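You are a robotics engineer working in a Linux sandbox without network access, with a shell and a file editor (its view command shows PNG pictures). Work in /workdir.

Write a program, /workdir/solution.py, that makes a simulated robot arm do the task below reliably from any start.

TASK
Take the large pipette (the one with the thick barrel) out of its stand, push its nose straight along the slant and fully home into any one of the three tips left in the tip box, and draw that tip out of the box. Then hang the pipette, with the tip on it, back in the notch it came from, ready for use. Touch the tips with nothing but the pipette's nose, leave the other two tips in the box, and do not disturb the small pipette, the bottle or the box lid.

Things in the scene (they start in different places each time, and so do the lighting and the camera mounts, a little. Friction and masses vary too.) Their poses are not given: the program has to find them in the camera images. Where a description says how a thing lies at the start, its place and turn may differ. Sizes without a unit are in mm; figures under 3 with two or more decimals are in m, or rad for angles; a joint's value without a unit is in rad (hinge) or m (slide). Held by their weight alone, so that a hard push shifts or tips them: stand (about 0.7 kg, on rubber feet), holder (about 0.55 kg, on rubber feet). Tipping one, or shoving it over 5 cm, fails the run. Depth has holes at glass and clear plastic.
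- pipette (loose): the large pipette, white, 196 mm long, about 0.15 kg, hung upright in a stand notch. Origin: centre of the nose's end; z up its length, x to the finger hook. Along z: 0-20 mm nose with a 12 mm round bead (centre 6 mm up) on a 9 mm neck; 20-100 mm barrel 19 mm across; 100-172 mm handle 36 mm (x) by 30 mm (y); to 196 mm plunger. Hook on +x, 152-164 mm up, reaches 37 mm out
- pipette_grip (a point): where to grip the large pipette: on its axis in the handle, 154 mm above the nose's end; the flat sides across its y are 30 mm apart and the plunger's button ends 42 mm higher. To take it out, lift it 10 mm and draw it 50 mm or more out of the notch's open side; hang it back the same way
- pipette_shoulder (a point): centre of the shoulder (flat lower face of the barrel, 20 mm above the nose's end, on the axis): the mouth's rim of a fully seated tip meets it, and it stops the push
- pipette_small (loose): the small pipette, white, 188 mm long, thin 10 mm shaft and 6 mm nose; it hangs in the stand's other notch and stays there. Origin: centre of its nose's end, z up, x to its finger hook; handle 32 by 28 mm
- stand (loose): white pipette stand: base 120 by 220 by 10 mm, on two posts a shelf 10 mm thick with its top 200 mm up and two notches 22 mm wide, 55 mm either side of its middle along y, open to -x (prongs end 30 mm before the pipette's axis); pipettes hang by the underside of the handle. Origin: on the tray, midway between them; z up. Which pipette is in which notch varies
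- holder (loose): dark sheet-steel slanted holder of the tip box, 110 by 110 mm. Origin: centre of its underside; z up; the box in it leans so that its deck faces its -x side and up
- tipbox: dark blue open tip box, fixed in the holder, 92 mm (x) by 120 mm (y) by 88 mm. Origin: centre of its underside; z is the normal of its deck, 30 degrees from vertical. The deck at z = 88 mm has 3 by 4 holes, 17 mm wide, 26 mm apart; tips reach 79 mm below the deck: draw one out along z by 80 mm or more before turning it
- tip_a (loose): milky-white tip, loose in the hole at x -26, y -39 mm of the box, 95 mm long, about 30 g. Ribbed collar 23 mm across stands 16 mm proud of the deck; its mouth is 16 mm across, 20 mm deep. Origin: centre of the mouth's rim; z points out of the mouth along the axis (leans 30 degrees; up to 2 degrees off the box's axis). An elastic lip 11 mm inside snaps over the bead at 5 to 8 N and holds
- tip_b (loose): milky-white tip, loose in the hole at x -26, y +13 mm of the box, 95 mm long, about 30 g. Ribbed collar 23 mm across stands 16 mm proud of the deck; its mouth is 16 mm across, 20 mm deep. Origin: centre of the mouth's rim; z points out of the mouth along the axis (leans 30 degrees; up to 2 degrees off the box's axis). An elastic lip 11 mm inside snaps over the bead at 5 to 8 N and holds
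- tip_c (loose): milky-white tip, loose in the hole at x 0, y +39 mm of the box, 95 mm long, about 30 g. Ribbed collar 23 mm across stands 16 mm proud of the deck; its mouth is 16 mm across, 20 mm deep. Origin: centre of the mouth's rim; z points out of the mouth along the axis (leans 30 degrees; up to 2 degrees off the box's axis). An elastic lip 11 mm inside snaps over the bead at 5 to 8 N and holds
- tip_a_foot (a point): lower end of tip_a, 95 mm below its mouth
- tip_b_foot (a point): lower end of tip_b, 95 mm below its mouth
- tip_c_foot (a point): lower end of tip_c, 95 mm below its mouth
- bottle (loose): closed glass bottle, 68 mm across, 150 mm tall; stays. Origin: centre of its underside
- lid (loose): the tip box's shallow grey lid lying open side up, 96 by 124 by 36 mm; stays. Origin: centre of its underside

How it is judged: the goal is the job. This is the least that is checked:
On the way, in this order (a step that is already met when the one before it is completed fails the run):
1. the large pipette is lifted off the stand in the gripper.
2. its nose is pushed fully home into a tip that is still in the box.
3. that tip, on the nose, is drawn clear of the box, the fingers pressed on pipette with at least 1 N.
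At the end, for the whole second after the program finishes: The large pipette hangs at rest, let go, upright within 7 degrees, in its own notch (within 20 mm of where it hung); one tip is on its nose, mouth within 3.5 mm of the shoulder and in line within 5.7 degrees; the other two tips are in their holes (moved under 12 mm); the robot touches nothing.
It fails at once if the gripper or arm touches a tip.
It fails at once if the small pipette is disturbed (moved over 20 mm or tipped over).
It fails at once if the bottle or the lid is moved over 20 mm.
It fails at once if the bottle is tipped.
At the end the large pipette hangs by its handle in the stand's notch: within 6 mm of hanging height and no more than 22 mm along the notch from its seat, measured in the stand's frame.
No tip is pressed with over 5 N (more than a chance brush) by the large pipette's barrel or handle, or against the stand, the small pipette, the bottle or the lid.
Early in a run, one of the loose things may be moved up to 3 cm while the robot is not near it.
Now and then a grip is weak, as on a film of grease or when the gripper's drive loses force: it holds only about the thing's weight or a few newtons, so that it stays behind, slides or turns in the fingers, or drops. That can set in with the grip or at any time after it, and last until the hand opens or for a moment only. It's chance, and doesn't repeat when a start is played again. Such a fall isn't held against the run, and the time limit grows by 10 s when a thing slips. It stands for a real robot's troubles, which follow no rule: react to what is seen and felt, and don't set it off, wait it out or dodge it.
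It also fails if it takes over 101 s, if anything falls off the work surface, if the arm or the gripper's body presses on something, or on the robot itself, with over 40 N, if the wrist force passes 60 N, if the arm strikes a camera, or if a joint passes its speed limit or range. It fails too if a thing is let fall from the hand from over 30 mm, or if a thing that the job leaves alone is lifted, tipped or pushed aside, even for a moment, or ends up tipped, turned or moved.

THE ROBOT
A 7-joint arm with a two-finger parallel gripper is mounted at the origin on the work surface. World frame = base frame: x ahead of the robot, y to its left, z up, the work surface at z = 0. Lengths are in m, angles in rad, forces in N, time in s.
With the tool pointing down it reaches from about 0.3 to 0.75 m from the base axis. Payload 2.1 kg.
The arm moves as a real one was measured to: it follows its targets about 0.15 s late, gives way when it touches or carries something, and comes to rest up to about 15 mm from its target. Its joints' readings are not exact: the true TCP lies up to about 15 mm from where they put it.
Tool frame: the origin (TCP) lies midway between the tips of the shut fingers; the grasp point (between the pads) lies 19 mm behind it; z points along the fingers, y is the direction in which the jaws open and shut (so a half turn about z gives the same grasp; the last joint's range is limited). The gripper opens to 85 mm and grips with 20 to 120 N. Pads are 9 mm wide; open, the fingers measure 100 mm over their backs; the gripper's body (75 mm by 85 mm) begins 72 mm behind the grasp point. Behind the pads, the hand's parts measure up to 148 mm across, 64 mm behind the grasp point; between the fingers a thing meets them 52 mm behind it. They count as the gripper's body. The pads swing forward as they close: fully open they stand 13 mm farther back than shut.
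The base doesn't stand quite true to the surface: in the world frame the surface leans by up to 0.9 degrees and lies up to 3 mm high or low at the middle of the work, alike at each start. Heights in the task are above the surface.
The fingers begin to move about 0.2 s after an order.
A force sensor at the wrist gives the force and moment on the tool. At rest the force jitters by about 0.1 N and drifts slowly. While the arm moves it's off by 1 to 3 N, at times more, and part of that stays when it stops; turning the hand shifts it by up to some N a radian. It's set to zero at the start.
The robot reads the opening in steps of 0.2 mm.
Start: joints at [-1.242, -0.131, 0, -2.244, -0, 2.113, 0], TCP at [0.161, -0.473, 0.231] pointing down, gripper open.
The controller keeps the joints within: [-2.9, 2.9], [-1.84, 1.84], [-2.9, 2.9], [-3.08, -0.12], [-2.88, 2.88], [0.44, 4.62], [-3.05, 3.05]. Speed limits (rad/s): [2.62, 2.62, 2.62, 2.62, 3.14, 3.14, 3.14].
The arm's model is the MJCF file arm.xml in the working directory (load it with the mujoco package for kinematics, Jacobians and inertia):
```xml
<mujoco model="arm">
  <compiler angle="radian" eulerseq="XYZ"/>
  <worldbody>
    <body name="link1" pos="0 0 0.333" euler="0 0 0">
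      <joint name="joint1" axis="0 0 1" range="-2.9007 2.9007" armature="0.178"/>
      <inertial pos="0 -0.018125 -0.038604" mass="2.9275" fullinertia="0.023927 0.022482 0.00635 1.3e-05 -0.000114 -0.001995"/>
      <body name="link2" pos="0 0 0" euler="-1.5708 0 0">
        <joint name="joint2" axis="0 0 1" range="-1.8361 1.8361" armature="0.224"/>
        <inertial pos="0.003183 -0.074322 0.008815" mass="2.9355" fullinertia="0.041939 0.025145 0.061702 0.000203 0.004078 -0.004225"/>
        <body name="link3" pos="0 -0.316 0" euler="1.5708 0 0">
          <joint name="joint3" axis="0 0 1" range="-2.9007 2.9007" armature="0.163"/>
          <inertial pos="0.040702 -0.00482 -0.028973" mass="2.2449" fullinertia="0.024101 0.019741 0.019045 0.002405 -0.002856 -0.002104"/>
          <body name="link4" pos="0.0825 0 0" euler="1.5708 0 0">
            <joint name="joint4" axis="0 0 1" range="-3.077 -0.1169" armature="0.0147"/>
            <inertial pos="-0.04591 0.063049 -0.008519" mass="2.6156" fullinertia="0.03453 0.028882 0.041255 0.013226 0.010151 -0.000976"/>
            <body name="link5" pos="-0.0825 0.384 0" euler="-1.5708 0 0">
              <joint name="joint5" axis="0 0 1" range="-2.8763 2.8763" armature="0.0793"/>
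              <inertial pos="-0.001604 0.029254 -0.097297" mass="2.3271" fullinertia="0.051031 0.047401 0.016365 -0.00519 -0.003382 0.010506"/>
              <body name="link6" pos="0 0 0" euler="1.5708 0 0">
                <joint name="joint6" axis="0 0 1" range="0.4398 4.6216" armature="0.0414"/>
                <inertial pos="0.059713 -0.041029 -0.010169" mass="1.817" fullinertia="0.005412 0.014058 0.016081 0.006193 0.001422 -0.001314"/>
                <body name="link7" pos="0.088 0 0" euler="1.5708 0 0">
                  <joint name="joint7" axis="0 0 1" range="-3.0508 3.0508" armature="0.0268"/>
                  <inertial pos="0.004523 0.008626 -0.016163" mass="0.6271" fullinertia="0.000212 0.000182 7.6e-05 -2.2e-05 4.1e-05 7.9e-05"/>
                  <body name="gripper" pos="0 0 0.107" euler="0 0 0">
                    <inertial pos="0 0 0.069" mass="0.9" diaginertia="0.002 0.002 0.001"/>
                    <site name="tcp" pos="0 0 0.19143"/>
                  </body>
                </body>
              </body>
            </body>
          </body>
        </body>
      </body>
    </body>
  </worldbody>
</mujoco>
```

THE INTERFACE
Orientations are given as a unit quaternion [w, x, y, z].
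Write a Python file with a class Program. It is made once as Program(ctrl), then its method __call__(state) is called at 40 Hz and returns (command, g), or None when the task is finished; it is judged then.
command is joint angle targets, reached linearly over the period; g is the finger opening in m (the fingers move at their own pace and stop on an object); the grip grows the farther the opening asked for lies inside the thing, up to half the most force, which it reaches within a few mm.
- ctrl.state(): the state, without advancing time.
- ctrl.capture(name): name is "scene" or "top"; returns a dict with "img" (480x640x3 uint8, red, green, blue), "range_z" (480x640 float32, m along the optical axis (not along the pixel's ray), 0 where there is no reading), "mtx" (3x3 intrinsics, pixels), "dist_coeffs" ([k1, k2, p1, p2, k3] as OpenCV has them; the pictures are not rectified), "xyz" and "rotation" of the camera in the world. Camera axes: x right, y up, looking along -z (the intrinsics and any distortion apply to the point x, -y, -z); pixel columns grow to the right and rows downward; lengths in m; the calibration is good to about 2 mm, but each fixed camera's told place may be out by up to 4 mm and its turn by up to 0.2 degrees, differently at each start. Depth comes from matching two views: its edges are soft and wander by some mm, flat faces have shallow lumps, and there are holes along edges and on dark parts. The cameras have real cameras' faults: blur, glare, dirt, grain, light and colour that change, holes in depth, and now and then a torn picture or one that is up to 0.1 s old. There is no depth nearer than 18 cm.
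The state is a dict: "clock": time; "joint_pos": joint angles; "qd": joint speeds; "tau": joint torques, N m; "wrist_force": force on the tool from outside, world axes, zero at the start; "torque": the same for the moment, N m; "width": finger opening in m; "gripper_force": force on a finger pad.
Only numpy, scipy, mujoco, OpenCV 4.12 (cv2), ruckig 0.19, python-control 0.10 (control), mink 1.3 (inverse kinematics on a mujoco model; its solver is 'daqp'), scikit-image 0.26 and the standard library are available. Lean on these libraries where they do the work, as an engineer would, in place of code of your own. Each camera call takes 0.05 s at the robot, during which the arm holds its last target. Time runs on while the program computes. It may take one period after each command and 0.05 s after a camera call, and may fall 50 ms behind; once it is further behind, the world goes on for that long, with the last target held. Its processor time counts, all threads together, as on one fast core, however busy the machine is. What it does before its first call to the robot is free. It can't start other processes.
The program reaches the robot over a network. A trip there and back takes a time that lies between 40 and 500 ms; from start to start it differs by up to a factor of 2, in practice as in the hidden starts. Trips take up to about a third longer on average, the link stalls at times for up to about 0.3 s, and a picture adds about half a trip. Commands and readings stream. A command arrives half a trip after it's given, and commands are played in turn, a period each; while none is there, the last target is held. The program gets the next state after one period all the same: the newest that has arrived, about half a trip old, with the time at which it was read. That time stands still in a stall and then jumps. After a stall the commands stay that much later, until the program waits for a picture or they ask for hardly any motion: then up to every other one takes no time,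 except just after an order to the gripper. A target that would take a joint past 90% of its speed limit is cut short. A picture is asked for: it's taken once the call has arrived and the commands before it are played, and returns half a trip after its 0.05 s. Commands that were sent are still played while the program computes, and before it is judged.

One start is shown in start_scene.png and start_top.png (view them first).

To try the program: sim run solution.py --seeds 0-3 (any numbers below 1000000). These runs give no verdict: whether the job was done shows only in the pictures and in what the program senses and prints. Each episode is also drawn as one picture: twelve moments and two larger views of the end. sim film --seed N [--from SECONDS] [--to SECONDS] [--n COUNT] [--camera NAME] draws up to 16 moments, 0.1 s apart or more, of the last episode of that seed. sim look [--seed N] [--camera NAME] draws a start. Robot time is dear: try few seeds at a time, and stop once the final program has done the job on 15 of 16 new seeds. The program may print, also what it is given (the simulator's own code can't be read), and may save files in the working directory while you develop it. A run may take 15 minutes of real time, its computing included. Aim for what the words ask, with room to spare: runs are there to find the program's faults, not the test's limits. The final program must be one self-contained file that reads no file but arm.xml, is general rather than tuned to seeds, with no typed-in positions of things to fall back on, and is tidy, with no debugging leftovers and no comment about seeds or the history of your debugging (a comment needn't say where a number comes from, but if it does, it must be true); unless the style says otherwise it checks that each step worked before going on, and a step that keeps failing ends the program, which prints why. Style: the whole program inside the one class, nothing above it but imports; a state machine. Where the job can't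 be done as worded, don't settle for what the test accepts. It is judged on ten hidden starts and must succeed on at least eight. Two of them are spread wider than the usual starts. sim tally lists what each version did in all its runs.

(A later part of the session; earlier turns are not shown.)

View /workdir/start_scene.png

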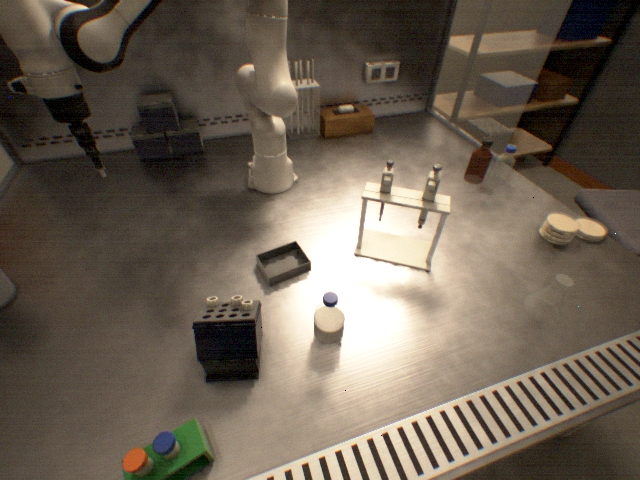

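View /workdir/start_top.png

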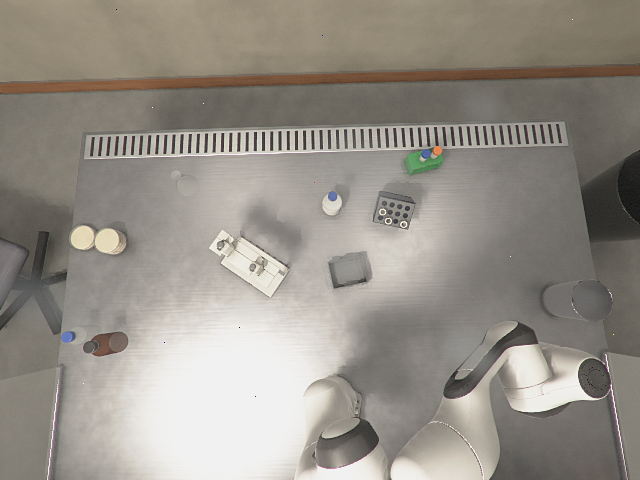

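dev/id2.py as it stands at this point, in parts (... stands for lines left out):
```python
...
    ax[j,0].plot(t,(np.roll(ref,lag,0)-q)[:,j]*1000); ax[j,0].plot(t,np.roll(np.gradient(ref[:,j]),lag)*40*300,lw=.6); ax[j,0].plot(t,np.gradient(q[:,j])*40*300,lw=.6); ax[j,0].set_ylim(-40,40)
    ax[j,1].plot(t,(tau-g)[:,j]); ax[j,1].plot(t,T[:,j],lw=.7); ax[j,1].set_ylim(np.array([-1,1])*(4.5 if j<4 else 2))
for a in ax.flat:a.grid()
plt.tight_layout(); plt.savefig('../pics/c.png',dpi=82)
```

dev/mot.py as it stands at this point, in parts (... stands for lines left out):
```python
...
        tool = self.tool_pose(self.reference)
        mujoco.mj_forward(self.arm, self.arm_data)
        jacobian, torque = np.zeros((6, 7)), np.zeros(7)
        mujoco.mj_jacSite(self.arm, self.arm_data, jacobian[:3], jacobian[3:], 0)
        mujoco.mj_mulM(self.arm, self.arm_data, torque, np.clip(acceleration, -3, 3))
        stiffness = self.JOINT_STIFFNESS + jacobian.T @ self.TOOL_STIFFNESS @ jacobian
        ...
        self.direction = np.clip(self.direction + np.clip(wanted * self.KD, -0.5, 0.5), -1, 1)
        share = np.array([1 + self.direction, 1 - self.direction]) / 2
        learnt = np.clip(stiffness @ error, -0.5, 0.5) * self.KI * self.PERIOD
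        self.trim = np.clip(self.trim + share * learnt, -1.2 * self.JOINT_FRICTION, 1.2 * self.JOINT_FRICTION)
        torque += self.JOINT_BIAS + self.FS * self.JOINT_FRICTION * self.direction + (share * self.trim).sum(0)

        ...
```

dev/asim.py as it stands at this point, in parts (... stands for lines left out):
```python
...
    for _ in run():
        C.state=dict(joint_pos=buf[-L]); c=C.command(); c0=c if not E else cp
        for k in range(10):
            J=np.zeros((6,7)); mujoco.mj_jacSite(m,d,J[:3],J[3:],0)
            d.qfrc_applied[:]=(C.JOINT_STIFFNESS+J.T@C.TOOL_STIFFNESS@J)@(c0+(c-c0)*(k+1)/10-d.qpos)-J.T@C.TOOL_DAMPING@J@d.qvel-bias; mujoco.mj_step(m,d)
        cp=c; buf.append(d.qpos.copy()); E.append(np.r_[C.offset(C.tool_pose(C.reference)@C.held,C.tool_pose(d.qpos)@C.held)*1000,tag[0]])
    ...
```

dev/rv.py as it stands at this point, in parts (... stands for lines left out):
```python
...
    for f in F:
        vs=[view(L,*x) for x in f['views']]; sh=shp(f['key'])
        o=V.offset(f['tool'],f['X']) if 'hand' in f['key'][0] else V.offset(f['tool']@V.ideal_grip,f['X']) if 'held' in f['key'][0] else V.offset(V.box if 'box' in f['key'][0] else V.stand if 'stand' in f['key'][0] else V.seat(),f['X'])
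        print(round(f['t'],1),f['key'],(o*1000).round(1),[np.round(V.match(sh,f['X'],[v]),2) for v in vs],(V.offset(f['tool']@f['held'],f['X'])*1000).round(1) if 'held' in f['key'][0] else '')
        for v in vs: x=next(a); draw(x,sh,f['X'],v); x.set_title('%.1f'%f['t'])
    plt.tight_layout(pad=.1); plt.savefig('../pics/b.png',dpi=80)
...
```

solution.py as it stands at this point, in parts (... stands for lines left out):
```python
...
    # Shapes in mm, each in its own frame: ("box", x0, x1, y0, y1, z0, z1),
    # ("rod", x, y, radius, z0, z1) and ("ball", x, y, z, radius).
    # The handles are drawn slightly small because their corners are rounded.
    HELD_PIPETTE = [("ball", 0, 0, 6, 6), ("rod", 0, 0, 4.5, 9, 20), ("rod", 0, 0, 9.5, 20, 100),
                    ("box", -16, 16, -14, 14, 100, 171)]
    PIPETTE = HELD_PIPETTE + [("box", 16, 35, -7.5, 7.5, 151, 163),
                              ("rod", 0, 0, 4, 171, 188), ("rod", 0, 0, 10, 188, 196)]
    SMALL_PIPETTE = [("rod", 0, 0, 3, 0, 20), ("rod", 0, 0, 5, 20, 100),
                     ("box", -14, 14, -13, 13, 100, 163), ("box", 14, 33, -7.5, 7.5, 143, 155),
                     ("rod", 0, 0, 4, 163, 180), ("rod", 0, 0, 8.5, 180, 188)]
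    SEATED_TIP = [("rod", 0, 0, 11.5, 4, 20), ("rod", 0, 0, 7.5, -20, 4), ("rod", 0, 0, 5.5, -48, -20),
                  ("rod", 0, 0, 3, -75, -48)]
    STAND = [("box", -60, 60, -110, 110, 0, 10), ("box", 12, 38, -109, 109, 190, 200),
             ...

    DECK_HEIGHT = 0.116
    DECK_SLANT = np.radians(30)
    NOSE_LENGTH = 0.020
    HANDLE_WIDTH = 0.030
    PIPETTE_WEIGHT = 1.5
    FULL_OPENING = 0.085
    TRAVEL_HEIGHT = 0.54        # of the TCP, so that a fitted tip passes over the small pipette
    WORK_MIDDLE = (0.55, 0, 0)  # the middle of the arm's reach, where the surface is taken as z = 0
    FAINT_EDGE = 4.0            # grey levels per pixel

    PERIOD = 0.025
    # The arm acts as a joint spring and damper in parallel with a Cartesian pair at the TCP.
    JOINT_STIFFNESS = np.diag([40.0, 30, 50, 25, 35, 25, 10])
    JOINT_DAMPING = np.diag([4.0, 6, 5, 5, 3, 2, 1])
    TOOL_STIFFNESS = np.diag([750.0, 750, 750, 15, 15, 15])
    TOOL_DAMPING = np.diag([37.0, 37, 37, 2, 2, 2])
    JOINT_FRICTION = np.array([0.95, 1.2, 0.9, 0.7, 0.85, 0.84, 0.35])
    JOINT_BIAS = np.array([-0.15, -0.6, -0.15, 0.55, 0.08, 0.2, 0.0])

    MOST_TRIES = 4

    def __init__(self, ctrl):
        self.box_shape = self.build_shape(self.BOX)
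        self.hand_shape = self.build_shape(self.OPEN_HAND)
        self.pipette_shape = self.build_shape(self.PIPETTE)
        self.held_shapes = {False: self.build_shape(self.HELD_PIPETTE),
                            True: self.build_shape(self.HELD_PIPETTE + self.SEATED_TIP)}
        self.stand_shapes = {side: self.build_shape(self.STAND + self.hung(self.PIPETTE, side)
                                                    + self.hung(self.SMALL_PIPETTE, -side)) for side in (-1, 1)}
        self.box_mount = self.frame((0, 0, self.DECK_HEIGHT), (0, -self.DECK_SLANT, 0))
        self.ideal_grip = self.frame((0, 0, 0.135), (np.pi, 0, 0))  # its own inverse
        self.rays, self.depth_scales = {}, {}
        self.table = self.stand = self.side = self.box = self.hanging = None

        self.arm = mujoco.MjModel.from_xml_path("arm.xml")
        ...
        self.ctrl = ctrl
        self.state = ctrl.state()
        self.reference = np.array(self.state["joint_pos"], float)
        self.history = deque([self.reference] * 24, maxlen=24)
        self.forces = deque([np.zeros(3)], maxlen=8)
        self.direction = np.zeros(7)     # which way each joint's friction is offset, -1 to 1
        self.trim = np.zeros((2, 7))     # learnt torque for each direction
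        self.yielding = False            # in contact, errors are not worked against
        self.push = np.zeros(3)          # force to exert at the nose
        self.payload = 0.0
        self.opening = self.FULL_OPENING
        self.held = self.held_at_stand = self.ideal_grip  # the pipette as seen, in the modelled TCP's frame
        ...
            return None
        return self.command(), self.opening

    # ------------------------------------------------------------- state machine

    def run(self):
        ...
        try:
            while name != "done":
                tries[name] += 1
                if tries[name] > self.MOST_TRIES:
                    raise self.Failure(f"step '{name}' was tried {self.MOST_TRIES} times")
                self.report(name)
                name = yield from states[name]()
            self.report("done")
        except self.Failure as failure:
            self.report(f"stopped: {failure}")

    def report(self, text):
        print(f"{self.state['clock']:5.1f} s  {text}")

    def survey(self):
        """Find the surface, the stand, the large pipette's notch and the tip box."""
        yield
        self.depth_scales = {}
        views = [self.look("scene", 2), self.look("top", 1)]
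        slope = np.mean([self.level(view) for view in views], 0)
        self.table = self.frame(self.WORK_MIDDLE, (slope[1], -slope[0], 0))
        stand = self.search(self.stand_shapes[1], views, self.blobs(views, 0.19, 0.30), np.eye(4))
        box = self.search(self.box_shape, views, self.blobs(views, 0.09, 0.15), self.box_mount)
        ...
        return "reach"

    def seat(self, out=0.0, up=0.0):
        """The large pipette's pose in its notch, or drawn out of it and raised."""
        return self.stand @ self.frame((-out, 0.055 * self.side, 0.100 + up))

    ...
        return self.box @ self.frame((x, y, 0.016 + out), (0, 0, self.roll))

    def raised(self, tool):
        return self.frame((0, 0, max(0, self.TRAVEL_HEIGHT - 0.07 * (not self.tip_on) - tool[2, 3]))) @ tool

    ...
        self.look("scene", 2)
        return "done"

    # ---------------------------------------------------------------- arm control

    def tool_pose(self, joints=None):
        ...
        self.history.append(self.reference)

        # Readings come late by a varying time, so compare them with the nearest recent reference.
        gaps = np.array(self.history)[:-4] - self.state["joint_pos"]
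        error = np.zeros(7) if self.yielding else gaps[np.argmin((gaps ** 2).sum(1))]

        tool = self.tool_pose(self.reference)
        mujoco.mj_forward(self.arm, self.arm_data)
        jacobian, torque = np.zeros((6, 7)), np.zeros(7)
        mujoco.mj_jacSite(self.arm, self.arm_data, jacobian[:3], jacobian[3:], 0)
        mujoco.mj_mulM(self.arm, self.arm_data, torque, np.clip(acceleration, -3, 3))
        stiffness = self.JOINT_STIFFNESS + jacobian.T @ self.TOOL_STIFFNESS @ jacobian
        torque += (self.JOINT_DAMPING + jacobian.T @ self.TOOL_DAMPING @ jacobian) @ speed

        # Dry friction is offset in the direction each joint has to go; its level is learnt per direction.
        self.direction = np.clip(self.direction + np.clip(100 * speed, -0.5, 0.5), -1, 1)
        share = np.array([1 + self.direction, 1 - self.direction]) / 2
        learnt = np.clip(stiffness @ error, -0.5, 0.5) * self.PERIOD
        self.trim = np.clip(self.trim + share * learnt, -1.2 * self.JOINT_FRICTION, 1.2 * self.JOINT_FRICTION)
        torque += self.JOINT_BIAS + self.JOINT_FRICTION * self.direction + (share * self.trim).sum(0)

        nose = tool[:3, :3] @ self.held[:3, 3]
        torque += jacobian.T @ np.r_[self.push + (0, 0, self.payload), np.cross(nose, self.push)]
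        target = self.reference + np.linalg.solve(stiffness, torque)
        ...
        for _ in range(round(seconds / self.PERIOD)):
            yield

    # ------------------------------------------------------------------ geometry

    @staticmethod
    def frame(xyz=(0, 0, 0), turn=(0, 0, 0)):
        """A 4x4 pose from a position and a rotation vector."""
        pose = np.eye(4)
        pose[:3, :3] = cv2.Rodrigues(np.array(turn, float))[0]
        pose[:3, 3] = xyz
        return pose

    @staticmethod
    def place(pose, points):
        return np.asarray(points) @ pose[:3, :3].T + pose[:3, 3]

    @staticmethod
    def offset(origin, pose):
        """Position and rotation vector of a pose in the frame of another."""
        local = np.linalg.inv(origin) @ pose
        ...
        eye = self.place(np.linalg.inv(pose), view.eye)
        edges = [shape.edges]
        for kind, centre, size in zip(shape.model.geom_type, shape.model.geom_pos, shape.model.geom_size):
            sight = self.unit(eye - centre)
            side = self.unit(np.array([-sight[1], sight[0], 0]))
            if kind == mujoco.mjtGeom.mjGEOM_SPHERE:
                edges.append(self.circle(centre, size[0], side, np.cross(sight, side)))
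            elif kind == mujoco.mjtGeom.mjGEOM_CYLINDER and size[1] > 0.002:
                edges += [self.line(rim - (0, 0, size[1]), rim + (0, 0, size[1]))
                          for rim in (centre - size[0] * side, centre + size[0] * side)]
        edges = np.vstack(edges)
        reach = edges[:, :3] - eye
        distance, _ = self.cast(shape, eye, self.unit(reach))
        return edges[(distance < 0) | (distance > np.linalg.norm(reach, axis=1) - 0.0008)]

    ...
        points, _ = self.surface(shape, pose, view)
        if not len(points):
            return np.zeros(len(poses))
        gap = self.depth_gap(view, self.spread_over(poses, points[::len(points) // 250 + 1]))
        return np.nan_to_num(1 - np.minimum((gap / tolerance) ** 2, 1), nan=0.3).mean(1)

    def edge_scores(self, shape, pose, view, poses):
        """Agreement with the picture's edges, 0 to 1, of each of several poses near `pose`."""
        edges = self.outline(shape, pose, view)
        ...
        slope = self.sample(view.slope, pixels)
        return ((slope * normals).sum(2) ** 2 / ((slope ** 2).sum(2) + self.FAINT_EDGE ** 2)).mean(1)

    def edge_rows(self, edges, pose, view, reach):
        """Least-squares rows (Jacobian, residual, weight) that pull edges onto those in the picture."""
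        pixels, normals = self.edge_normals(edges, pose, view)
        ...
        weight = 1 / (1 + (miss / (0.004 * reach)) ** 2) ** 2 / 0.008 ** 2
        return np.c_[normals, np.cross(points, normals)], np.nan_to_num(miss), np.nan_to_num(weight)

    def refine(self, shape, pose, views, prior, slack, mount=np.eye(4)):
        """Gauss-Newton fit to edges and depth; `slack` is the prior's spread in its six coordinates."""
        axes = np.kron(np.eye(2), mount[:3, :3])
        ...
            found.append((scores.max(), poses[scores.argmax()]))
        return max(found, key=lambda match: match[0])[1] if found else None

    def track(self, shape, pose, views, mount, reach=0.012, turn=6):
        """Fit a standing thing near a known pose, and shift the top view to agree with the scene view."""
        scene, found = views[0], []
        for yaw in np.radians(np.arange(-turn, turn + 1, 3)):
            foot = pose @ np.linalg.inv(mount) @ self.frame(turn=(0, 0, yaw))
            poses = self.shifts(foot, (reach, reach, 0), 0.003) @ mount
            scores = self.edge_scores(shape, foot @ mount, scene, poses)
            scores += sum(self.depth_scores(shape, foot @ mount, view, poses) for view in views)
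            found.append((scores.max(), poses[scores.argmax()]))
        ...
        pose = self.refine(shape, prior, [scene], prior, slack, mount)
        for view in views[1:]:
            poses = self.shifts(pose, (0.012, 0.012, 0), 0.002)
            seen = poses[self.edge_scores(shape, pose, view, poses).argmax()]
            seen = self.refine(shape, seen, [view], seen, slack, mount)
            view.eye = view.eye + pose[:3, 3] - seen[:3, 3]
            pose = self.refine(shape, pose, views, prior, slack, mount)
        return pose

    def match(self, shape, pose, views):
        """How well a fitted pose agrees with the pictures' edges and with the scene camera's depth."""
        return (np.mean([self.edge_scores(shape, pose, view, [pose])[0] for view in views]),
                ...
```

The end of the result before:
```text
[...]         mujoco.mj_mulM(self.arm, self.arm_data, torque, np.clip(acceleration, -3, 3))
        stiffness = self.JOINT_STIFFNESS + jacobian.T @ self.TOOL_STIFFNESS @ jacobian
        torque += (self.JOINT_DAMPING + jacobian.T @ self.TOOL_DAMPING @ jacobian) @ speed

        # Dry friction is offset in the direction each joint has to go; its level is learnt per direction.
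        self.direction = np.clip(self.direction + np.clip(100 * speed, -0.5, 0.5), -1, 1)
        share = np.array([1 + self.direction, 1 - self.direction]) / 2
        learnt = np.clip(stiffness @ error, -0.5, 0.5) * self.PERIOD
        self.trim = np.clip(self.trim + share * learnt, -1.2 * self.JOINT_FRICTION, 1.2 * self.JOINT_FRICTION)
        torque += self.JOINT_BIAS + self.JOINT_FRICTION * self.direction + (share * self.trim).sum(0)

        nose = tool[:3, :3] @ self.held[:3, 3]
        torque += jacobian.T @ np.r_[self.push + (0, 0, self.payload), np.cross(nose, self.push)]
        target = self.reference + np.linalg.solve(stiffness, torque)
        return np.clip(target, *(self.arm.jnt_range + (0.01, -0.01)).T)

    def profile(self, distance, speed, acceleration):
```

```bash
cd /workdir/dev; cat > id5.py <<'E'
from rv import *
from scipy.signal import savgol_filter
for s in sys.argv[1:]:
    G=run(s)['log']; A=lambda k:np.array([g['st'][k] for g in G]); q,qd,tau=A('joint_pos'),A('qd'),A('tau'); qdd=savgol_filter(qd,9,2,deriv=1,delta=.025,axis=0); v=savgol_filter(qd,7,2,axis=0)
    X=[];b=[];js=[]
    for i,g in enumerate(G):
        if g['nm'] in('insert','press','draw'): continue
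        D.qpos[:]=q[i]; D.qvel[:]=qd[i]; D.qacc[:]=qdd[i]; mujoco.mj_inverse(M,D); f=tau[i]-D.qfrc_inverse-(tau[0]-grav(q[0]))*[1,0,1,0,0,0,0]; grav(q[i])
        J=np.zeros((6,7)); mujoco.mj_jacBody(M,D,J[:3],J[3:],M.nbody-1); z=D.site_xmat[0].reshape(3,3)[:,2]; m=J[3:].T@np.cross(z,[0,0,1])
        if g['st']['gripper_force']>20: f=f-1.5*(J[2]+.21*m)
        for j in range(7):
            if .01<abs(v[i,j])<.25 and abs(qdd[i]).max()<1:
                e=np.eye(7)[j]; X.append(np.r_[e*np.sign(v[i,j]),e,J[2,j],m[j]]); b.append(f[j]); js.append(j)
    X=np.array(X); b=np.array(b); x=np.linalg.lstsq(X,b,rcond=None)[0]; r=b-X@x; js=np.array(js)
    print(s,x[:7].round(2),x[7:14].round(2),x[14:].round(2),np.round([r[js==j].std() for j in range(7)],2))
E
python id5.py 4
sed -i 's/mujoco.mj_jacSite(self.arm, self.arm_data, jacobian\[:3\], jacobian\[3:\], 0)/mujoco.mj_jacBody(self.arm, self.arm_data, jacobian[:3], jacobian[3:], 8)/; s/KP=2\./SH=.5; KP=0./; s/self.trim + share \* learnt/self.trim + (self.SH+(1-self.SH)*share) * learnt/' mot.py
sed -i 's/mujoco.mj_jacSite(m,d,J\[:3\],J\[3:\],0)/mujoco.mj_jacBody(m,d,J[:3],J[3:],8)/; s/^for kw in(.*$/for kw in({},dict(FS=0,KI=0),dict(SH=0),dict(SH=1),dict(KI=.5),dict(KI=1.5),dict(KI=2),dict(KD=300),dict(KD=30),dict(KP=.3,DZ=.003)):/' asim.py; OMP_NUM_THREADS=1 python asim.py
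cat > t5.py <<'E'
from rv import *
L=run(4); F=[f for f in L['fits'] if 'held' in f['key'][0]]
fig,ax=plt.subplots(1,len(F),figsize=(20,13))
for a_,f in zip(ax,F):
    v=view(L,*f['views'][0]); e=V.place(np.linalg.inv(f['X']),v.eye); s=V.unit(np.array([-e[1],e[0],0]))
    a,z=np.meshgrid(np.arange(-30,30,.3),np.arange(-85,190,.3)); Q=(a[...,None]*s+z[...,None]*[0,0,1])/1000
    im=V.sample(v.img,V.project(v,V.place(f['X'],Q))[0],cv2.INTER_CUBIC); a_.imshow((im/im.max()).clip(0,1),origin='lower',extent=(-30,30,-85,190)); a_.set_yticks(range(-80,190,10)); a_.set_title(str(V.unit(e).round(2)))
plt.tight_layout(); plt.savefig('../pics/c.png',dpi=90)
E
python t5.py
```

View /workdir/pics/c.png

```text
4 [1.01 1.45 0.9  0.79 0.8  0.83 0.36] [-0.1  -1.15  0.31  1.1   0.    0.29 -0.01] [-0.51  0.81] [0.27 0.24 0.49 0.17 0.29 0.08 0.03]
{} [0.398 1.052 2.066]
{'FS': 0, 'KI': 0} [6.364 8.798 9.215]
{'SH': 0} [0.397 0.941 2.195]
{'SH': 1} [0.697 1.91  3.407]
{'KI': 0.5} [0.519 1.139 2.147]
{'KI': 1.5} [0.515 1.245 2.39 ]
{'KI': 2} [0.58 2.07 3.68]
{'KD': 300} [0.375 0.927 1.598]
{'KD': 30} [0.434 0.997 1.938]
{'KP': 0.3, 'DZ': 0.003} [0.393 0.985 1.787]
```

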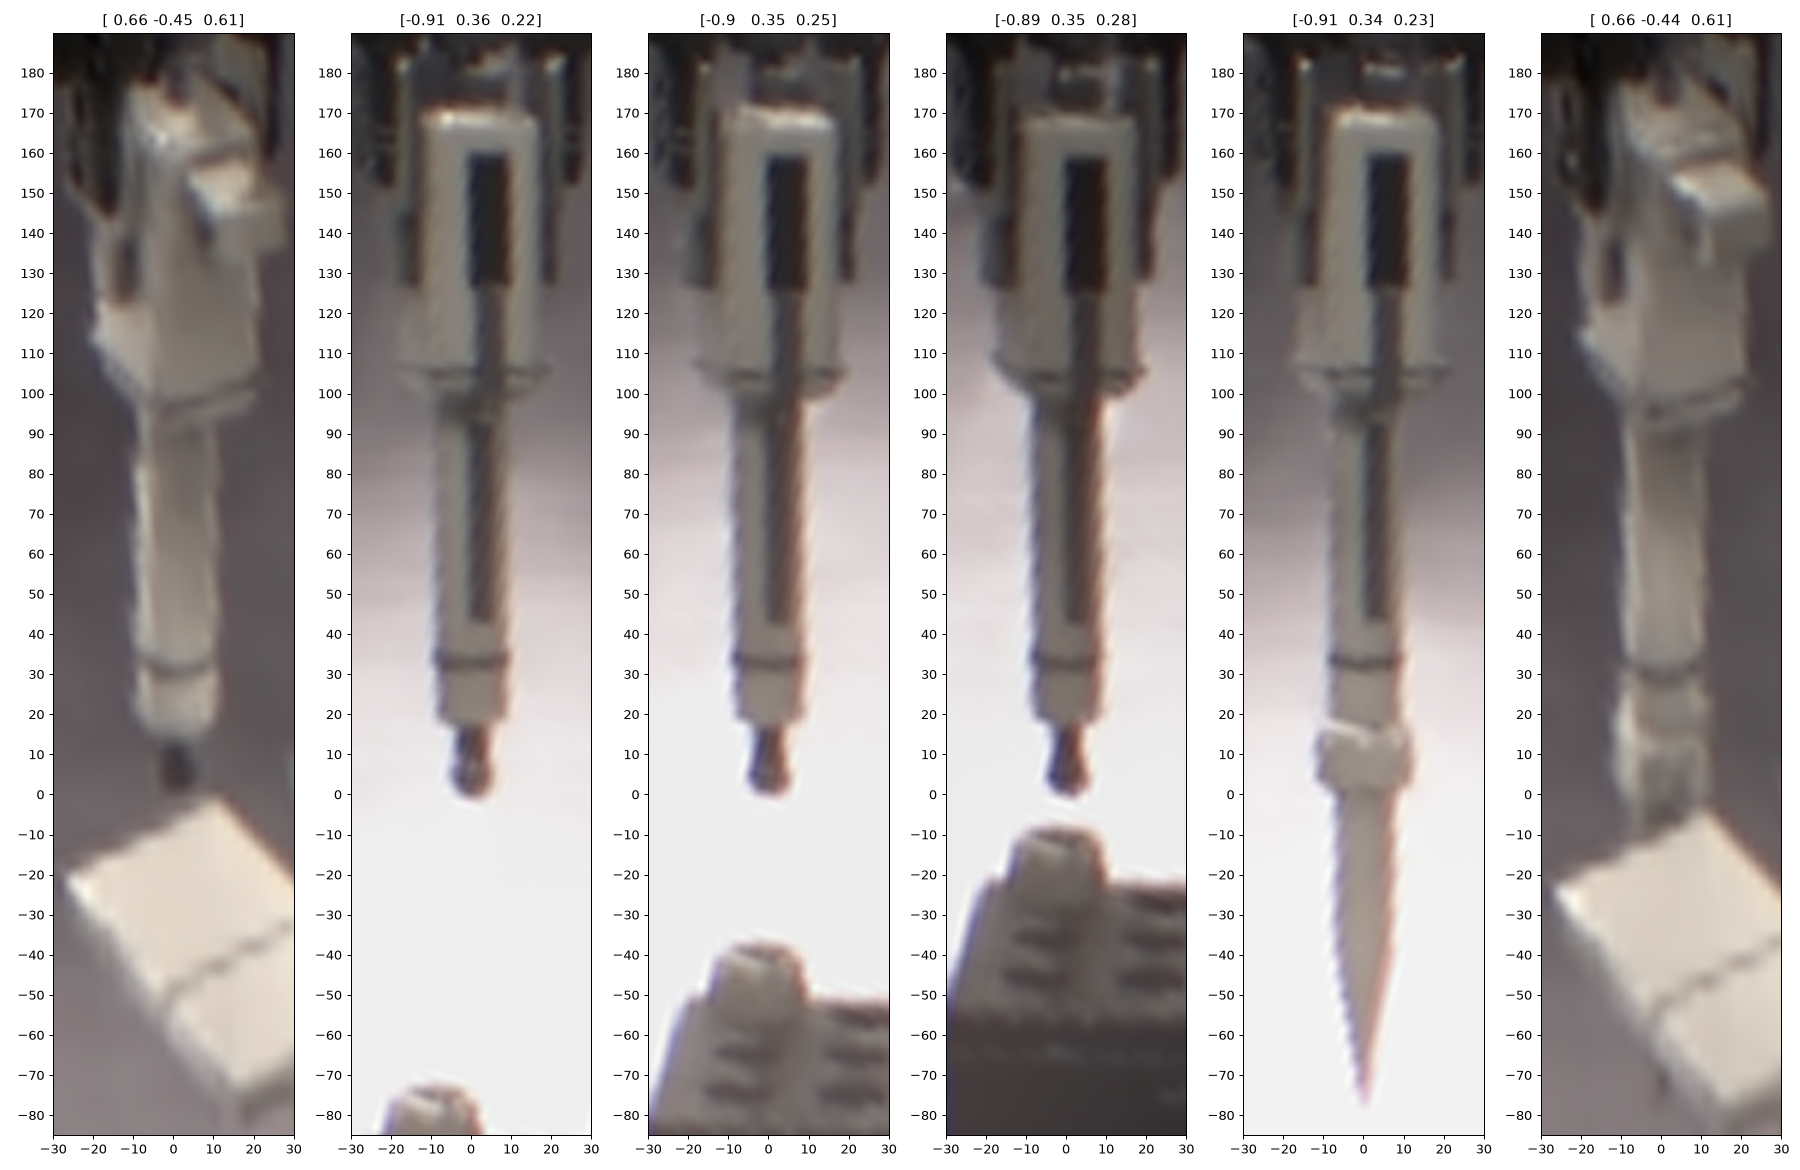

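```bash
cd /workdir/dev; cat > states.txt <<'E'
    # ------------------------------------------------------------- state machine

    def run(self):
        states = {"survey": self.survey, "reach": self.reach, "grasp": self.grasp, "lift": self.lift,
                  "carry": self.carry, "aim": self.aim, "insert": self.insert, "press": self.press,
                  "draw": self.draw, "bring back": self.bring_back, "hang": self.hang,
                  "release": self.release, "inspect": self.inspect}
        tries, name = Counter(), "survey"
        try:
            while name != "done":
                if tries[name] == self.MOST_TRIES:
                    raise self.Failure(f"'{name}' has been tried {self.MOST_TRIES} times")
                tries[name] += 1
                self.report(name)
                name = yield from states[name]()
            self.report("done: the pipette hangs in its notch with a tip on")
        except self.Failure as failure:
            self.report(f"stopped: {failure}")

    def report(self, text):
        print(f"{self.state['clock']:5.1f} s  {text}")

    def setback(self, reason, next_state):
        self.report(f"  {reason}")
        return next_state

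    def survey(self):
        """Find the surface, the stand, the large pipette's notch and the tip box."""
        yield
        self.depth_scales = {}
        views = [self.look("scene", 3), self.look("top", 1)]
        self.top_eye = views[1].eye
        slope = np.mean([self.level(view) for view in views], 0)
        self.table = self.frame(self.WORK_MIDDLE, (slope[1], -slope[0], 0))
        stand = self.search(self.stand_shapes[1], views, self.blobs(views, 0.19, 0.30), np.eye(4))
        self.box = self.search(self.box_shape, views, self.blobs(views, 0.09, 0.15), self.box_mount)
        if stand is None or self.box is None:
            return self.setback("the stand or the tip box is not in sight", "survey")
        fits = {side: self.track(shape, stand, views, np.eye(4), 0.012) for side, shape in self.stand_shapes.items()}
        self.side = max(fits, key=lambda side: self.arrangement_score(side, fits[side], views))
        self.stand = fits[self.side]
        if not (self.is_seen(self.stand_shapes[self.side], self.stand, views) and self.find_box(views, 0.012)):
            return self.setback("the stand or the tip box does not match its model", "survey")
        return "reach"

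    def reach(self):
        """Bring the open hand over the large pipette, rising before it swings across."""
        above = self.solve(self.seat(up=0.135) @ self.ideal_grip, self.reference)
        yield from self.swing(np.r_[self.reference[0], above[1:]], above)
        yield from self.bring(self.seat(up=0.085), 0.1)
        return "grasp"

    def grasp(self):
        """Measure the hand against the pipette, lower it round the handle and close it."""
        yield from self.set_opening(self.FULL_OPENING)
        yield from self.settle()
        view = self.look("scene", 3)
        hand = self.find_hand(view)
        if hand is None or not self.find_stand(view, 0.036):
            return self.setback("the hand or the stand is not seen clearly", "grasp")
        pipette = self.find_hanging(view)
        if pipette is None:
            return self.setback("the pipette is not seen in its notch", "grasp")
        self.held = np.linalg.inv(self.tool_pose()) @ hand @ self.ideal_grip
        yield from self.bring(pipette @ self.frame((0, 0, 0.07)), 0.08)
        self.opening = 0.055
        yield from self.bring(pipette, 0.06)
        self.opening = 0.042
        yield from self.settle(0.001)
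        self.yielding = True
        yield from self.set_opening(0.0)
        yield from self.settle()
        self.held = self.held_at_stand = np.linalg.inv(self.tool_pose()) @ pipette
        if not self.grip_is_firm():
            return self.setback("the fingers have no firm hold on the handle", "release")
        return "lift"

    def lift(self):
        """Raise the pipette off the shelf and see that it came along."""
        self.payload = self.PIPETTE_WEIGHT
        yield from self.bring(self.pipette_pose() @ self.frame((0, 0, 0.014)), 0.04)
        yield from self.settle()
        pose, view = self.pipette_pose(), self.look("scene", 1)
        poses = self.shifts(pose, (0.002, 0.002, 0.016), 0.002)
        sag = -self.offset(pose, poses[self.scores(self.pipette_shape, pose, [view], poses).argmax()])[2]
        if sag > 0.007 or not self.grip_is_firm():
            yield from self.bring(pose @ self.frame((0, 0, min(sag - 0.014, 0))), 0.03)
            return self.setback("the pipette slips in the fingers", "release")
        if self.tip_on:
            yield from self.leave_notch()
            return "hang"
        return "carry"

    def carry(self):
        """Take the pipette over to the tip, with its hook turned away so that the top camera sees the nose."""
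        yield from self.leave_notch()
        yield from self.glide(self.raised(self.seat(out=0.075) @ np.linalg.inv(self.held)), 0.3)
        self.require_pipette()
        self.held, self.roll = self.ideal_grip, 0.0
        joints = self.solve(self.mouth(0.07) @ self.ideal_grip, self.reference)
        x, y, _ = self.place(np.linalg.inv(self.mouth()), self.top_eye)
        wrist = np.clip((joints[6] - np.arctan2(-y, -x) + np.pi) % (2 * np.pi) - np.pi, -2.6, 2.6)
        self.roll, joints[6] = joints[6] - wrist, wrist
        yield from self.swing(self.solve(self.raised(self.mouth(0.07) @ self.ideal_grip), joints))
        return "aim"

    def aim(self):
        """Measure the nose against the tip with both cameras, from afar and then from close by."""
        for distance, speed, pictures, reach in ((0.07, 0.25, 1, 0.036), (0.035, 0.06, 2, 0.003)):
            yield from self.bring(self.mouth(distance), speed)
            yield from self.settle()
            self.require_pipette()
            views = [self.look("scene", pictures), self.look("top", pictures)]
            if not (self.find_box(views, reach) and self.find_held(views)):
                return self.setback("the tip box or the pipette is not seen clearly", "aim")
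            if abs(self.offset(self.ideal_grip, self.held)[4]) > 0.15 or not self.grip_is_firm():
                return self.setback("the grip has given way; taking a fresh one at the stand", "bring back")
        return "insert"

    def insert(self):
        """Slide the nose along the tip's axis into its mouth, as far as the lip."""
        yield from self.bring(self.mouth(0.028), 0.04)
        yield from self.bring(self.mouth(0.006), 0.025)
        yield from self.settle(0.001)
        self.start_contact()
        yield from self.bring(self.mouth(-0.010), 0.015, lambda: self.load(self.box)[2] > 3.5)
        yield from self.settle()
        x, y, z = self.offset(self.mouth(), self.pipette_pose())[:3]
        if z < -0.005 and np.hypot(x, y) < 0.007:
            return "press"
        yield from self.bring(self.mouth(0.02), 0.04)
        self.yielding = False
        self.aim_offsets.rotate(-1)
        return self.setback("the nose missed the mouth", "aim")

    def press(self):
        """Push until the lip has snapped over the bead and the shoulder meets the rim."""
        start, peak, snapped = self.pipette_pose(), 0.0, False
        entered = -self.offset(self.mouth(), start)[2]

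        def home():
            nonlocal peak, snapped
            load = self.load(self.box)[2]
            depth = -self.offset(self.mouth(), self.pipette_pose())[2]
            peak = max(peak, load)
            snapped |= peak > 3.5 and load < peak - 2.5 and depth > 0.015
            return load > (3.0 if snapped else 11.0) or depth > self.NOSE_LENGTH + 0.007

        yield from self.bring(start @ self.frame((0, 0, -0.002)), 0.01)
        yield from self.bring(start @ self.frame((0, 0, entered - 0.04)), 0.005, home)
        return "draw"

    def draw(self):
        """Draw the tip out along its axis and see that it is on the nose."""
        x, y = self.offset(self.mouth(), self.pipette_pose())[:2]
        yield from self.bring(self.mouth(0.08) @ self.frame((x, y, 0)), 0.06)
        self.yielding = False
        yield from self.settle()
        self.require_pipette()
        before, views = self.held, [self.look("scene", 2), self.look("top", 1)]
        if not (self.find_box(views, 0.006) and self.find_held(views)):
            return self.setback("the tip box or the pipette is not seen clearly", "draw")
        self.tip_on = self.tip_is_on(views)
        if self.tip_on:
            return "bring back"
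        if self.has_slipped(before) or not self.grip_is_firm():
            return self.setback("the pipette slipped under the push; taking a fresh grip at the stand", "bring back")
        return self.setback("the tip stayed in the box", "aim")

    def bring_back(self):
        """Take the pipette back to the open side of its notch."""
        yield from self.glide(self.raised(self.tool_pose(self.reference)), 0.3)
        self.held = self.held_at_stand
        above = self.raised(self.seat(out=0.075) @ np.linalg.inv(self.held))
        yield from self.swing(self.solve(above, np.r_[self.reference[:6], 0]))
        return "hang"

    def hang(self):
        """Check how the pipette sits in the fingers, slide it into the notch and lower it onto the shelf."""
        for _ in range(3):
            yield from self.bring(self.seat(out=0.075, up=0.2), 0.25)
            yield from self.settle()
            self.require_pipette()
            before = self.held
            if not self.find_held([self.look("scene", 2)]):
                return self.setback("the pipette is not seen clearly", "hang")
            if not self.has_slipped(before):
                self.held = before
                break
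            self.report("  the pipette has moved in the fingers")
            x, _, z, _, pitch, _ = self.offset(before, self.held)
            self.held = before @ self.frame((x, 0, z), (0, pitch, 0))  # flat pads allow no other slip
        yield from self.bring(self.seat(out=0.055, up=0.025), 0.2)
        yield from self.bring(self.seat(out=0.046, up=0.023), 0.03)
        yield from self.settle(0.001)
        self.start_contact()
        yield from self.bring(self.seat(up=0.010), 0.035, lambda: np.linalg.norm(self.load(self.stand)[:2]) > 2.5)
        yield from self.settle()
        if self.offset(self.seat(), self.pipette_pose())[0] < -0.008:
            yield from self.leave_notch()
            return self.setback("the barrel caught on the way into the notch", "hang")
        self.start_contact()
        landed = yield from self.glide(self.frame((0, 0, -0.025)) @ self.tool_pose(self.reference), 0.012,
                                       lambda: self.load(self.stand)[2] > 1.2)
        if not landed:
            self.report("  the shelf was not felt")
        return "release"

    def release(self):
        """Let go and rise clear of the plunger."""
        yield from self.settle()
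        self.payload = 0.0
        yield from self.set_opening(0.055)
        yield from self.glide(self.frame((0, 0, 0.09)) @ self.tool_pose(self.reference), 0.12)
        self.held, self.yielding = self.ideal_grip, False
        if self.tip_on:
            return "inspect"
        yield from self.bring(self.seat(up=0.085), 0.1)
        return "grasp"

    def inspect(self):
        """See that the pipette hangs at its seat."""
        yield from self.settle()
        view = self.look("scene", 2)
        pipette = self.find_hanging(view) if self.find_stand(view, 0.009) else None
        if pipette is None:
            return self.setback("the pipette is not seen in its notch", "inspect")
        if self.offset(self.seat(), pipette)[0] < -0.012:
            yield from self.bring(self.seat(up=0.085), 0.1)
            return self.setback("the pipette hangs short of its seat", "grasp")
        return "done"

    # ------------------------------------------------ poses and checks of the job

    def seat(self, out=0.0, up=0.0):
        """The large pipette's pose in its notch, or drawn out of it and raised."""
        return self.stand @ self.frame((-out, 0.055 * self.side, 0.100 + up))

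    def mouth(self, out=0.0):
        """The pipette's pose on the chosen tip's axis, with the end of its nose `out` before the mouth."""
        x, y = (np.array(self.TIP_HOLES[0]) + self.aim_offsets[0]) / 1000
        return self.box @ self.frame((x, y, self.COLLAR_HEIGHT + out), (0, 0, self.roll))

    def raised(self, tool):
        """A TCP pose moved straight up to where the pipette passes over everything."""
        return self.frame((0, 0, max(0, self.TRAVEL_HEIGHTS[self.tip_on] - tool[2, 3]))) @ tool

    def pipette_pose(self):
        return self.tool_pose() @ self.held

    def bring(self, pipette, speed, stop=None):
        """Move the pipette in a straight line to a pose."""
        return (yield from self.glide(pipette @ np.linalg.inv(self.held), speed, stop))

    def leave_notch(self):
        yield from self.bring(self.seat(out=0.055, up=0.018), 0.06)
        self.yielding = False

    def grip_is_firm(self):
        return abs(self.state["width"] - self.HANDLE_WIDTH) < 0.003 and self.state["gripper_force"] > 15

    def require_pipette(self):
        if self.state["width"] < 0.004:
            raise self.Failure("the pipette has dropped from the fingers")

    def has_slipped(self, before):
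        change = self.offset(before, self.held)
        return np.hypot(change[0], change[2]) > 0.005 or abs(change[4]) > 0.05

    def start_contact(self):
        """Zero the wrist force and let the arm give way."""
        self.force_zero = np.mean(self.forces, 0)
        self.yielding = True

    def load(self, pose):
        """The force on the tool since contact was expected, in a pose's axes."""
        return (np.mean(list(self.forces)[-3:], 0) - self.force_zero) @ pose[:3, :3]

E
cat > finds.txt <<'E'
    def is_seen(self, shape, pose, views):
        return self.scores(shape, pose, views, [pose])[0] > self.LEAST_MATCH

    def arrangement_score(self, side, stand, views):
        """How well the pictures show the large pipette in the notch on one side and the small one in the other."""
        shape = self.stand_shapes[side]
        poses = self.shifts(stand, (0.002, 0.001, 0.001), 0.001)
        total = 0.0
        for (view, weight), notch in product(zip(views, (2, 1)), (-0.055, 0.055)):
            edges = self.outline(shape, stand, view)
            _, y, z = edges[:, :3].T
            telling = (np.abs(y - notch) < 0.02) & ((z > 0.24) | (z > 0.09) & (z < 0.185))
            if telling.any():
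                total += weight * self.edge_scores(edges[telling], stand, view, poses, 2.5 * self.FAINT_EDGE).max()
        return total

    def find_stand(self, view, reach):
        """Update the stand's pose; return whether it was seen."""
        shape = self.stand_shapes[self.side]
        pose = self.track(shape, self.stand, [view], np.eye(4), reach)
        seen = self.is_seen(shape, pose, [view])
        if seen:
            self.stand = pose
        return seen

    def find_box(self, views, reach):
        """Update the tip box's pose; return whether it was seen."""
        pose = self.track(self.box_shape, self.box, views, self.box_mount, reach)
        seen = self.is_seen(self.box_shape, pose, views)
        if seen:
            self.box = pose
        return seen

    def find_hand(self, view):
        """The open hand's true pose, or None."""
        tool = self.tool_pose()
        pose = self.best_of(self.hand_shape, [view], [tool], (0.024, 0.024, 0.02), 0.004)
        pose = self.refine(self.hand_shape, pose, [view], pose, (0.005, 0.005, 0.005, 0.01, 0.01, 0.01))
        return pose if self.is_seen(self.hand_shape, pose, [view]) else None

    def find_hanging(self, view):
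        """The large pipette's pose along its notch, or None."""
        poses = self.shifts(self.seat(out=0.014), (0.016, 0, 0), 0.001)
        pose = poses[self.scores(self.pipette_shape, self.seat(), [view], poses).argmax()]
        return pose if self.is_seen(self.pipette_shape, pose, [view]) else None

    def find_held(self, views):
        """Update the pipette's pose in the hand, allowing that it slid or turned; return whether it was seen."""
        shape, handle = self.held_shape, self.frame((0, 0, 0.14))

        def pitched(pose, degrees):
            return [pose @ handle @ self.frame(turn=(0, pitch, 0)) @ np.linalg.inv(handle)
                    for pitch in np.radians(degrees)]

        expected = self.pipette_pose()
        slipped = pitched(expected, range(-48, 49, 8))
        fits = []
        for rough in (self.best_of(shape, views[:1], [expected], (0.02, 0.02, 0.02), 0.005),
                      self.best_of(shape, views[:1], slipped @ self.frame((0, 0, -0.014)), (0.021, 0.021, 0.042), 0.007)):
            pose = self.best_of(shape, views, pitched(rough, range(-6, 7, 2)), (0.005, 0.005, 0.0075), 0.0025)
            fits.append(self.refine(shape, pose, views, pose, (0.005, 0.005, 0.005, 0.02, 0.02, 0.02)))
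        usual, other = (self.scores(shape, pose, views, [pose])[0] for pose in fits)
        pose = fits[1] if other > usual + 0.02 else fits[0]
        seen = self.is_seen(shape, pose, views)
        if seen:
            self.held = np.linalg.inv(self.tool_pose()) @ pose
        return seen

    def tip_is_on(self, views):
        """Whether the pictures show the tip on the nose rather than in its hole."""
        pose = self.pipette_pose()
        poses = self.shifts(pose, (0.002, 0.002, 0.002), 0.001)
        on_nose = self.scores(self.tip_shape, pose, views[:1], poses).max()
        self.report(f"  tip {on_nose}")
        return on_nose > 0.35
E
python - <<'E'
s=open('../solution.py').read()
def rep(a,b,n=1):
    global s
    assert s.count(a)>=1,a
    s=s.replace(a,b)
def between(a,b,new):
    global s
    i=s.index(a); j=s.index(b,i) if b else len(s); s=s[:i]+new+s[j:]
between("    # ------------------------------------------------------------- state machine","    # ---------------------------------------------------------------- arm control",open('states.txt').read())
between("    def match(",None,open('finds.txt').read())
between("    HELD_PIPETTE = ","    SMALL_PIPETTE",'''    BARREL = [("ball", 0, 0, 6, 6), ("rod", 0, 0, 4.5, 9, 20), ("rod", 0, 0, 9.5, 20, 100)]
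    HANDLE = [("box", -16, 16, -14, 14, 100, 171)]
    HEAD = [("box", 16, 35, -7.5, 7.5, 151, 163), ("rod", 0, 0, 4, 171, 188), ("rod", 0, 0, 10, 188, 196)]
    EJECTOR = [("box", -11, -8, -3, 3, 45, 100), ("box", -19, -16, -5.5, 5.5, 127, 161)]
''')
between("    SEATED_TIP","    STAND =",'''    SEATED_TIP = [("rod", 0, 0, 11.5, 4, 20), ("rod", 0, 0, 7.5, -36, 4)]
''')
between("        self.pipette_shape =","        self.stand_shapes",'''        self.pipette_shape = self.build_shape(self.HANDLE + self.HEAD)
        self.held_shape = self.build_shape(self.BARREL + self.HANDLE + self.EJECTOR)
        self.tip_shape = self.build_shape(self.SEATED_TIP)
''')
rep("self.hung(self.PIPETTE, side)","self.hung(self.BARREL + self.HANDLE + self.HEAD, side)")
between("    TRAVEL_HEIGHT","    WORK_MIDDLE","    TRAVEL_HEIGHTS = {False: 0.47, True: 0.54}  # of the TCP, without and with a tip\n")
rep("    NOSE_LENGTH","    COLLAR_HEIGHT = 0.016\n    NOSE_LENGTH")
rep("grey levels per pixel\n","grey levels per pixel\n    LEAST_MATCH = 0.4\n")
between("    JOINT_FRICTION","\n    MOST_TRIES",'''    JOINT_FRICTION = np.array([1.0, 1.35, 0.9, 0.76, 0.82, 0.83, 0.36])
    JOINT_BIAS = np.array([-0.1, -0.9, 0.0, 0.87, 0.03, 0.24, 0.0])
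    HAND_MOMENT = 0.8  # N m of the level hand's weight that the arm does not make up for by itself
''')
rep("pair at the TCP","pair at the flange")
rep("self.box = self.hanging = None","self.box = self.top_eye = None\n        self.roll = 0.0  # of the pipette about its axis at the tip box\n        self.aim_offsets = deque([(0, 0), (5, 0), (-5, 0)])  # mm along the deck's slope, where the cameras see least")
rep("[self.reference] * 24, maxlen=24","[self.reference] * 32, maxlen=32")
rep("        self.push = np.zeros(3)          # force to exert at the nose\n","        self.force_zero = np.zeros(3)\n")
rep('''        gaps = np.array(self.history)[:-4] - self.state["joint_pos"]
        error = np.zeros(7) if self.yielding else gaps[np.argmin((gaps ** 2).sum(1))]
''','''        gaps = np.array(self.history)[:-4] - self.state["joint_pos"]
        nearest = np.argmin((gaps ** 2).sum(1))
        is_fast = np.abs(np.gradient(gaps, self.PERIOD, axis=0)[nearest]).max() > 0.3
        error = np.zeros(7) if self.yielding or is_fast else gaps[nearest]
''')
rep("mujoco.mj_jacSite(self.arm, self.arm_data, jacobian[:3], jacobian[3:], 0)",'mujoco.mj_jacBody(self.arm, self.arm_data, jacobian[:3], jacobian[3:], self.arm.body("gripper").id)')
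rep("100 * speed","200 * speed")
between("        nose = tool[","        target = ",'''        moment = np.cross(tool[:3, 2], (0, 0, self.HAND_MOMENT + 0.21 * self.payload))
        torque += jacobian.T @ np.r_[0, 0, self.payload, moment]
''')
between("    def wait(","    # ------------------------------------------------------------------ geometry",'''    def settle(self, tolerance=0.015):
        """Wait until the arm rests with the nose near its reference, but no longer than a second and a half."""
        goal = self.tool_pose(self.reference) @ self.held
        for tick in range(60):
            clock = self.state["clock"]
            yield
            is_still = self.state["clock"] > clock and np.abs(self.state["qd"]).max() < 0.012
            if tick >= 12 and is_still and np.linalg.norm(self.offset(goal, self.pipette_pose())[:3]) < tolerance:
                return

    def set_opening(self, opening):
        """Order an opening and wait until the fingers reach it or close on something."""
        self.opening = opening
        for _ in range(50):
            if abs(self.state["width"] - opening) < 0.002 or (opening == 0 and self.state["gripper_force"] > 30):
                return
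            yield

''')
rep('''        reach = edges[:, :3] - eye
''','''        reach = edges[:, :3] - eye
''')
rep('''            sight = self.unit(eye - centre)
''','''            sight, radius = self.unit(eye - centre), 1.01 * size[0]  # just outside, so that rays graze past
''')
rep("self.circle(centre, size[0], side","self.circle(centre, radius, side"); rep("size[0] * side","radius * side")
between("    def edge_scores(","    def edge_rows",'''    def edge_scores(self, edges, pose, view, poses, faint=FAINT_EDGE):
        """Agreement with the picture's edges, 0 to 1, of each of several poses near `pose`."""
        edges = self.thinned(edges, poses)
        _, normals = self.edge_normals(edges, pose, view)
        pixels, _ = self.project(view, self.spread_over(poses, edges[:, :3]))
        slope = self.sample(view.slope, pixels)
        across, down = slope[..., 0], slope[..., 1]
        return ((across * normals[:, 0] + down * normals[:, 1]) ** 2 / (across ** 2 + down ** 2 + faint ** 2)).mean(1)

    def scores(self, shape, pose, views, poses):
        """Agreement, 0 to 1, with the edges in all views and the depth in the first."""
        edges = [self.edge_scores(self.outline(shape, pose, view), pose, view, poses) for view in views]
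        return 0.65 * np.mean(edges, 0) + 0.35 * self.depth_scores(shape, pose, views[0], poses)

    def best_of(self, shape, views, guesses, reach, step):
        """The best-scoring pose on grids round the guesses."""
        grids = [self.shifts(guess, reach, step) for guess in guesses]
        scores = [self.scores(shape, guess, views, grid) for guess, grid in zip(guesses, grids)]
        return np.concatenate(grids)[np.argmax(scores)]

''')
rep('''    @staticmethod
    def spread_over(''','''    @staticmethod
    def thinned(samples, poses):
        """Fewer samples where there are many poses to score."""
        return samples[::len(samples) // max(150, 60000 // len(poses)) + 1]

    @staticmethod
    def spread_over(''')
rep("points[::len(points) // 250 + 1]","self.thinned(points, poses)")
rep("self.edge_scores(shape, foot @ mount, scene, poses)","self.edge_scores(self.outline(shape, foot @ mount, scene), foot @ mount, scene, poses)")
rep("self.edge_scores(shape, pose, view, poses).argmax()","self.edge_scores(self.outline(shape, pose, view), pose, view, poses).argmax()")
rep("mount, reach=0.012, turn=6)","mount, reach)"); rep("np.arange(-turn, turn + 1, 3)","np.arange(-9, 10, 3) if reach > 0.01 else [0]")
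open('../solution.py','w').write(s)
E
cat >> wrap.txt <<'E'
    def is_seen(s,shape,pose,views):
        key=[(n,None) for n,v in vars(s).items() if v is shape]+[(n,j) for n,v in vars(s).items() if n.endswith('shapes') for j in v if v[j] is shape]
        s.L['fits'].append(dict(key=key[0],X=pose,views=[(v.id,v.eye.copy()) for v in views],tool=s.tool_pose(),held=s.held,t=s.state['clock']))
        return super().is_seen(shape,pose,views)
E
python - <<'E'
s=open('wrap.txt').read(); a=s.index("    def refine"); b=s.index("    def report"); open('wrap.txt','w').write(s[:a]+s[b:])
s=open('rv.py').read().replace("[np.round(V.match(sh,f['X'],[v]),2) for v in vs]","V.scores(sh,f['X'],vs,[f['X']]).round(2)"); open('rv.py','w').write(s)
E
cat > t6.py <<'E'
from rv import *
import time,itertools
truth=[-1,-1,-1,-1,-1,1,1,-1,1,1,-1,1]
for i in range(12):
    d=load(i); it={n:itertools.cycle(d[n]) for n in('scene','top')}
    P=Program(NS(state=lambda:d['state'],capture=lambda n:next(it[n]))); sc={}; f=P.arrangement_score
    P.arrangement_score=lambda s,*a:sc.setdefault(s,f(s,*a))
    t=time.time(); list(P.survey()); print(i,P.side==truth[i],round(sc[truth[i]]-sc[-truth[i]],2),round(time.time()-t,2))
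L=run(4); rng=np.random.default_rng(0)
for f in L['fits']:
    if 'held' in f['key'][0]:
        vs=[view(L,*x) for x in f['views']]
        for k in range(4):
            h=V.frame((0,0,.154)); S=h@V.frame((rng.uniform(-.008,.008),0,rng.uniform(-.035,.012)),(0,rng.uniform(-.6,.6),0))@np.linalg.inv(h) if k else np.eye(4)
            V.held=f['held']@np.linalg.inv(S); t=time.time(); ok=V.find_held(vs); X=V.pipette_pose(); print(f['t'],ok,(V.offset(f['X'],X)*1000).round(1),V.scores(V.held_shape,X,vs,[X]),round(time.time()-t,2))
        V.tip_is_on(vs)
E
OMP_NUM_THREADS=1 python t6.py
```

```text
0 True 0.94 1.45
1 True 0.77 1.37
2 True 1.01 1.43
3 True 0.76 1.39
4 True 0.76 1.39
5 True 1.1 1.39
6 True 0.95 1.42
7 True 0.91 1.33
8 True 0.67 1.31
9 True 0.71 1.29
10 True 0.94 1.36
11 True 0.66 1.42
16.2 True [-0.6  0.5 -0.3  2.5  3.7  0.1] [0.661] 0.18
16.2 True [ 0.4  0.1 -0.   0.3 -3.8 -0.7] [0.659] 0.17
16.2 True [ 0.1  0.2 -0.1  0.5 -2.1 -0. ] [0.66] 0.18
16.2 True [-1.7  1.  -0.5  5.8 13.5  1.1] [0.667] 0.19
 16.2 s    tip 0.34556937555242306
22.3417 True [  0.4  -0.8  -0.4  -7.6   8.  -10.6] [0.706] 0.25
22.3417 True [  0.1  -0.7  -0.4  -7.5   9.8 -10.1] [0.705] 0.23
22.3417 True [  0.1  -0.7  -0.4  -7.4   9.9 -10.2] [0.705] 0.24
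22.3417 True [  1.9  -0.9  -0.3  -8.7  -2.9 -10.6] [0.708] 0.23
 22.3 s    tip 0.16796081198829024
25.325 True [  0.5  -1.   -0.4  -9.    3.7 -16.2] [0.728] 0.23
25.325 True [  3.   -1.1  -0.4  -9.7 -12.6 -17.3] [0.73] 0.24
25.325 True [  7.6  -1.3  -0.3 -10.7 -44.1 -20. ] [0.729] 0.23
25.325 True [  0.7  -1.   -0.4  -9.2   2.5 -16.3] [0.728] 0.22
 25.3 s    tip 0.2062979335023452
28.6417 True [  5.4  -1.4  -0.2 -12.1 -28.4 -15.3] [0.715] 0.23
28.6417 True [  7.4  -1.7   0.6 -13.9 -46.7 -15.7] [0.714] 0.23
28.6417 True [  1.7  -1.3  -0.2 -11.8  -5.7 -12.7] [0.709] 0.24
28.6417 True [  2.5  -1.3  -0.3 -11.9  -9.7 -12.5] [0.708] 0.23
 28.6 s    tip 0.2925951972300184
37.875 True [ 0.1  0.4 -0.   0.9  6.1  4.5] [0.696] 0.2
37.875 True [ 0.1  0.4 -0.   1.   6.9  4.4] [0.696] 0.19
37.875 True [-0.2  0.5 -0.   1.5  8.5  4.7] [0.696] 0.19
37.875 True [-2.   0.9 -0.1  5.1 23.3  5.6] [0.689] 0.2
 37.9 s    tip 0.6625102403807734
43.9917 True [  2.7  -2.2  -2.2 -15.1 -15.6  -0.6] [0.636] 0.18
43.9917 True [-4.1  1.2 -0.2  8.6 35.4 -3. ] [0.656] 0.18
43.9917 True [ 1.  -1.  -1.9 -8.  -5.7 -0.5] [0.631] 0.18
43.9917 True [  5.   -2.8  -0.6 -19.  -36.1   0.7] [0.634] 0.17
 44.0 s    tip 0.43265263340911037
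```

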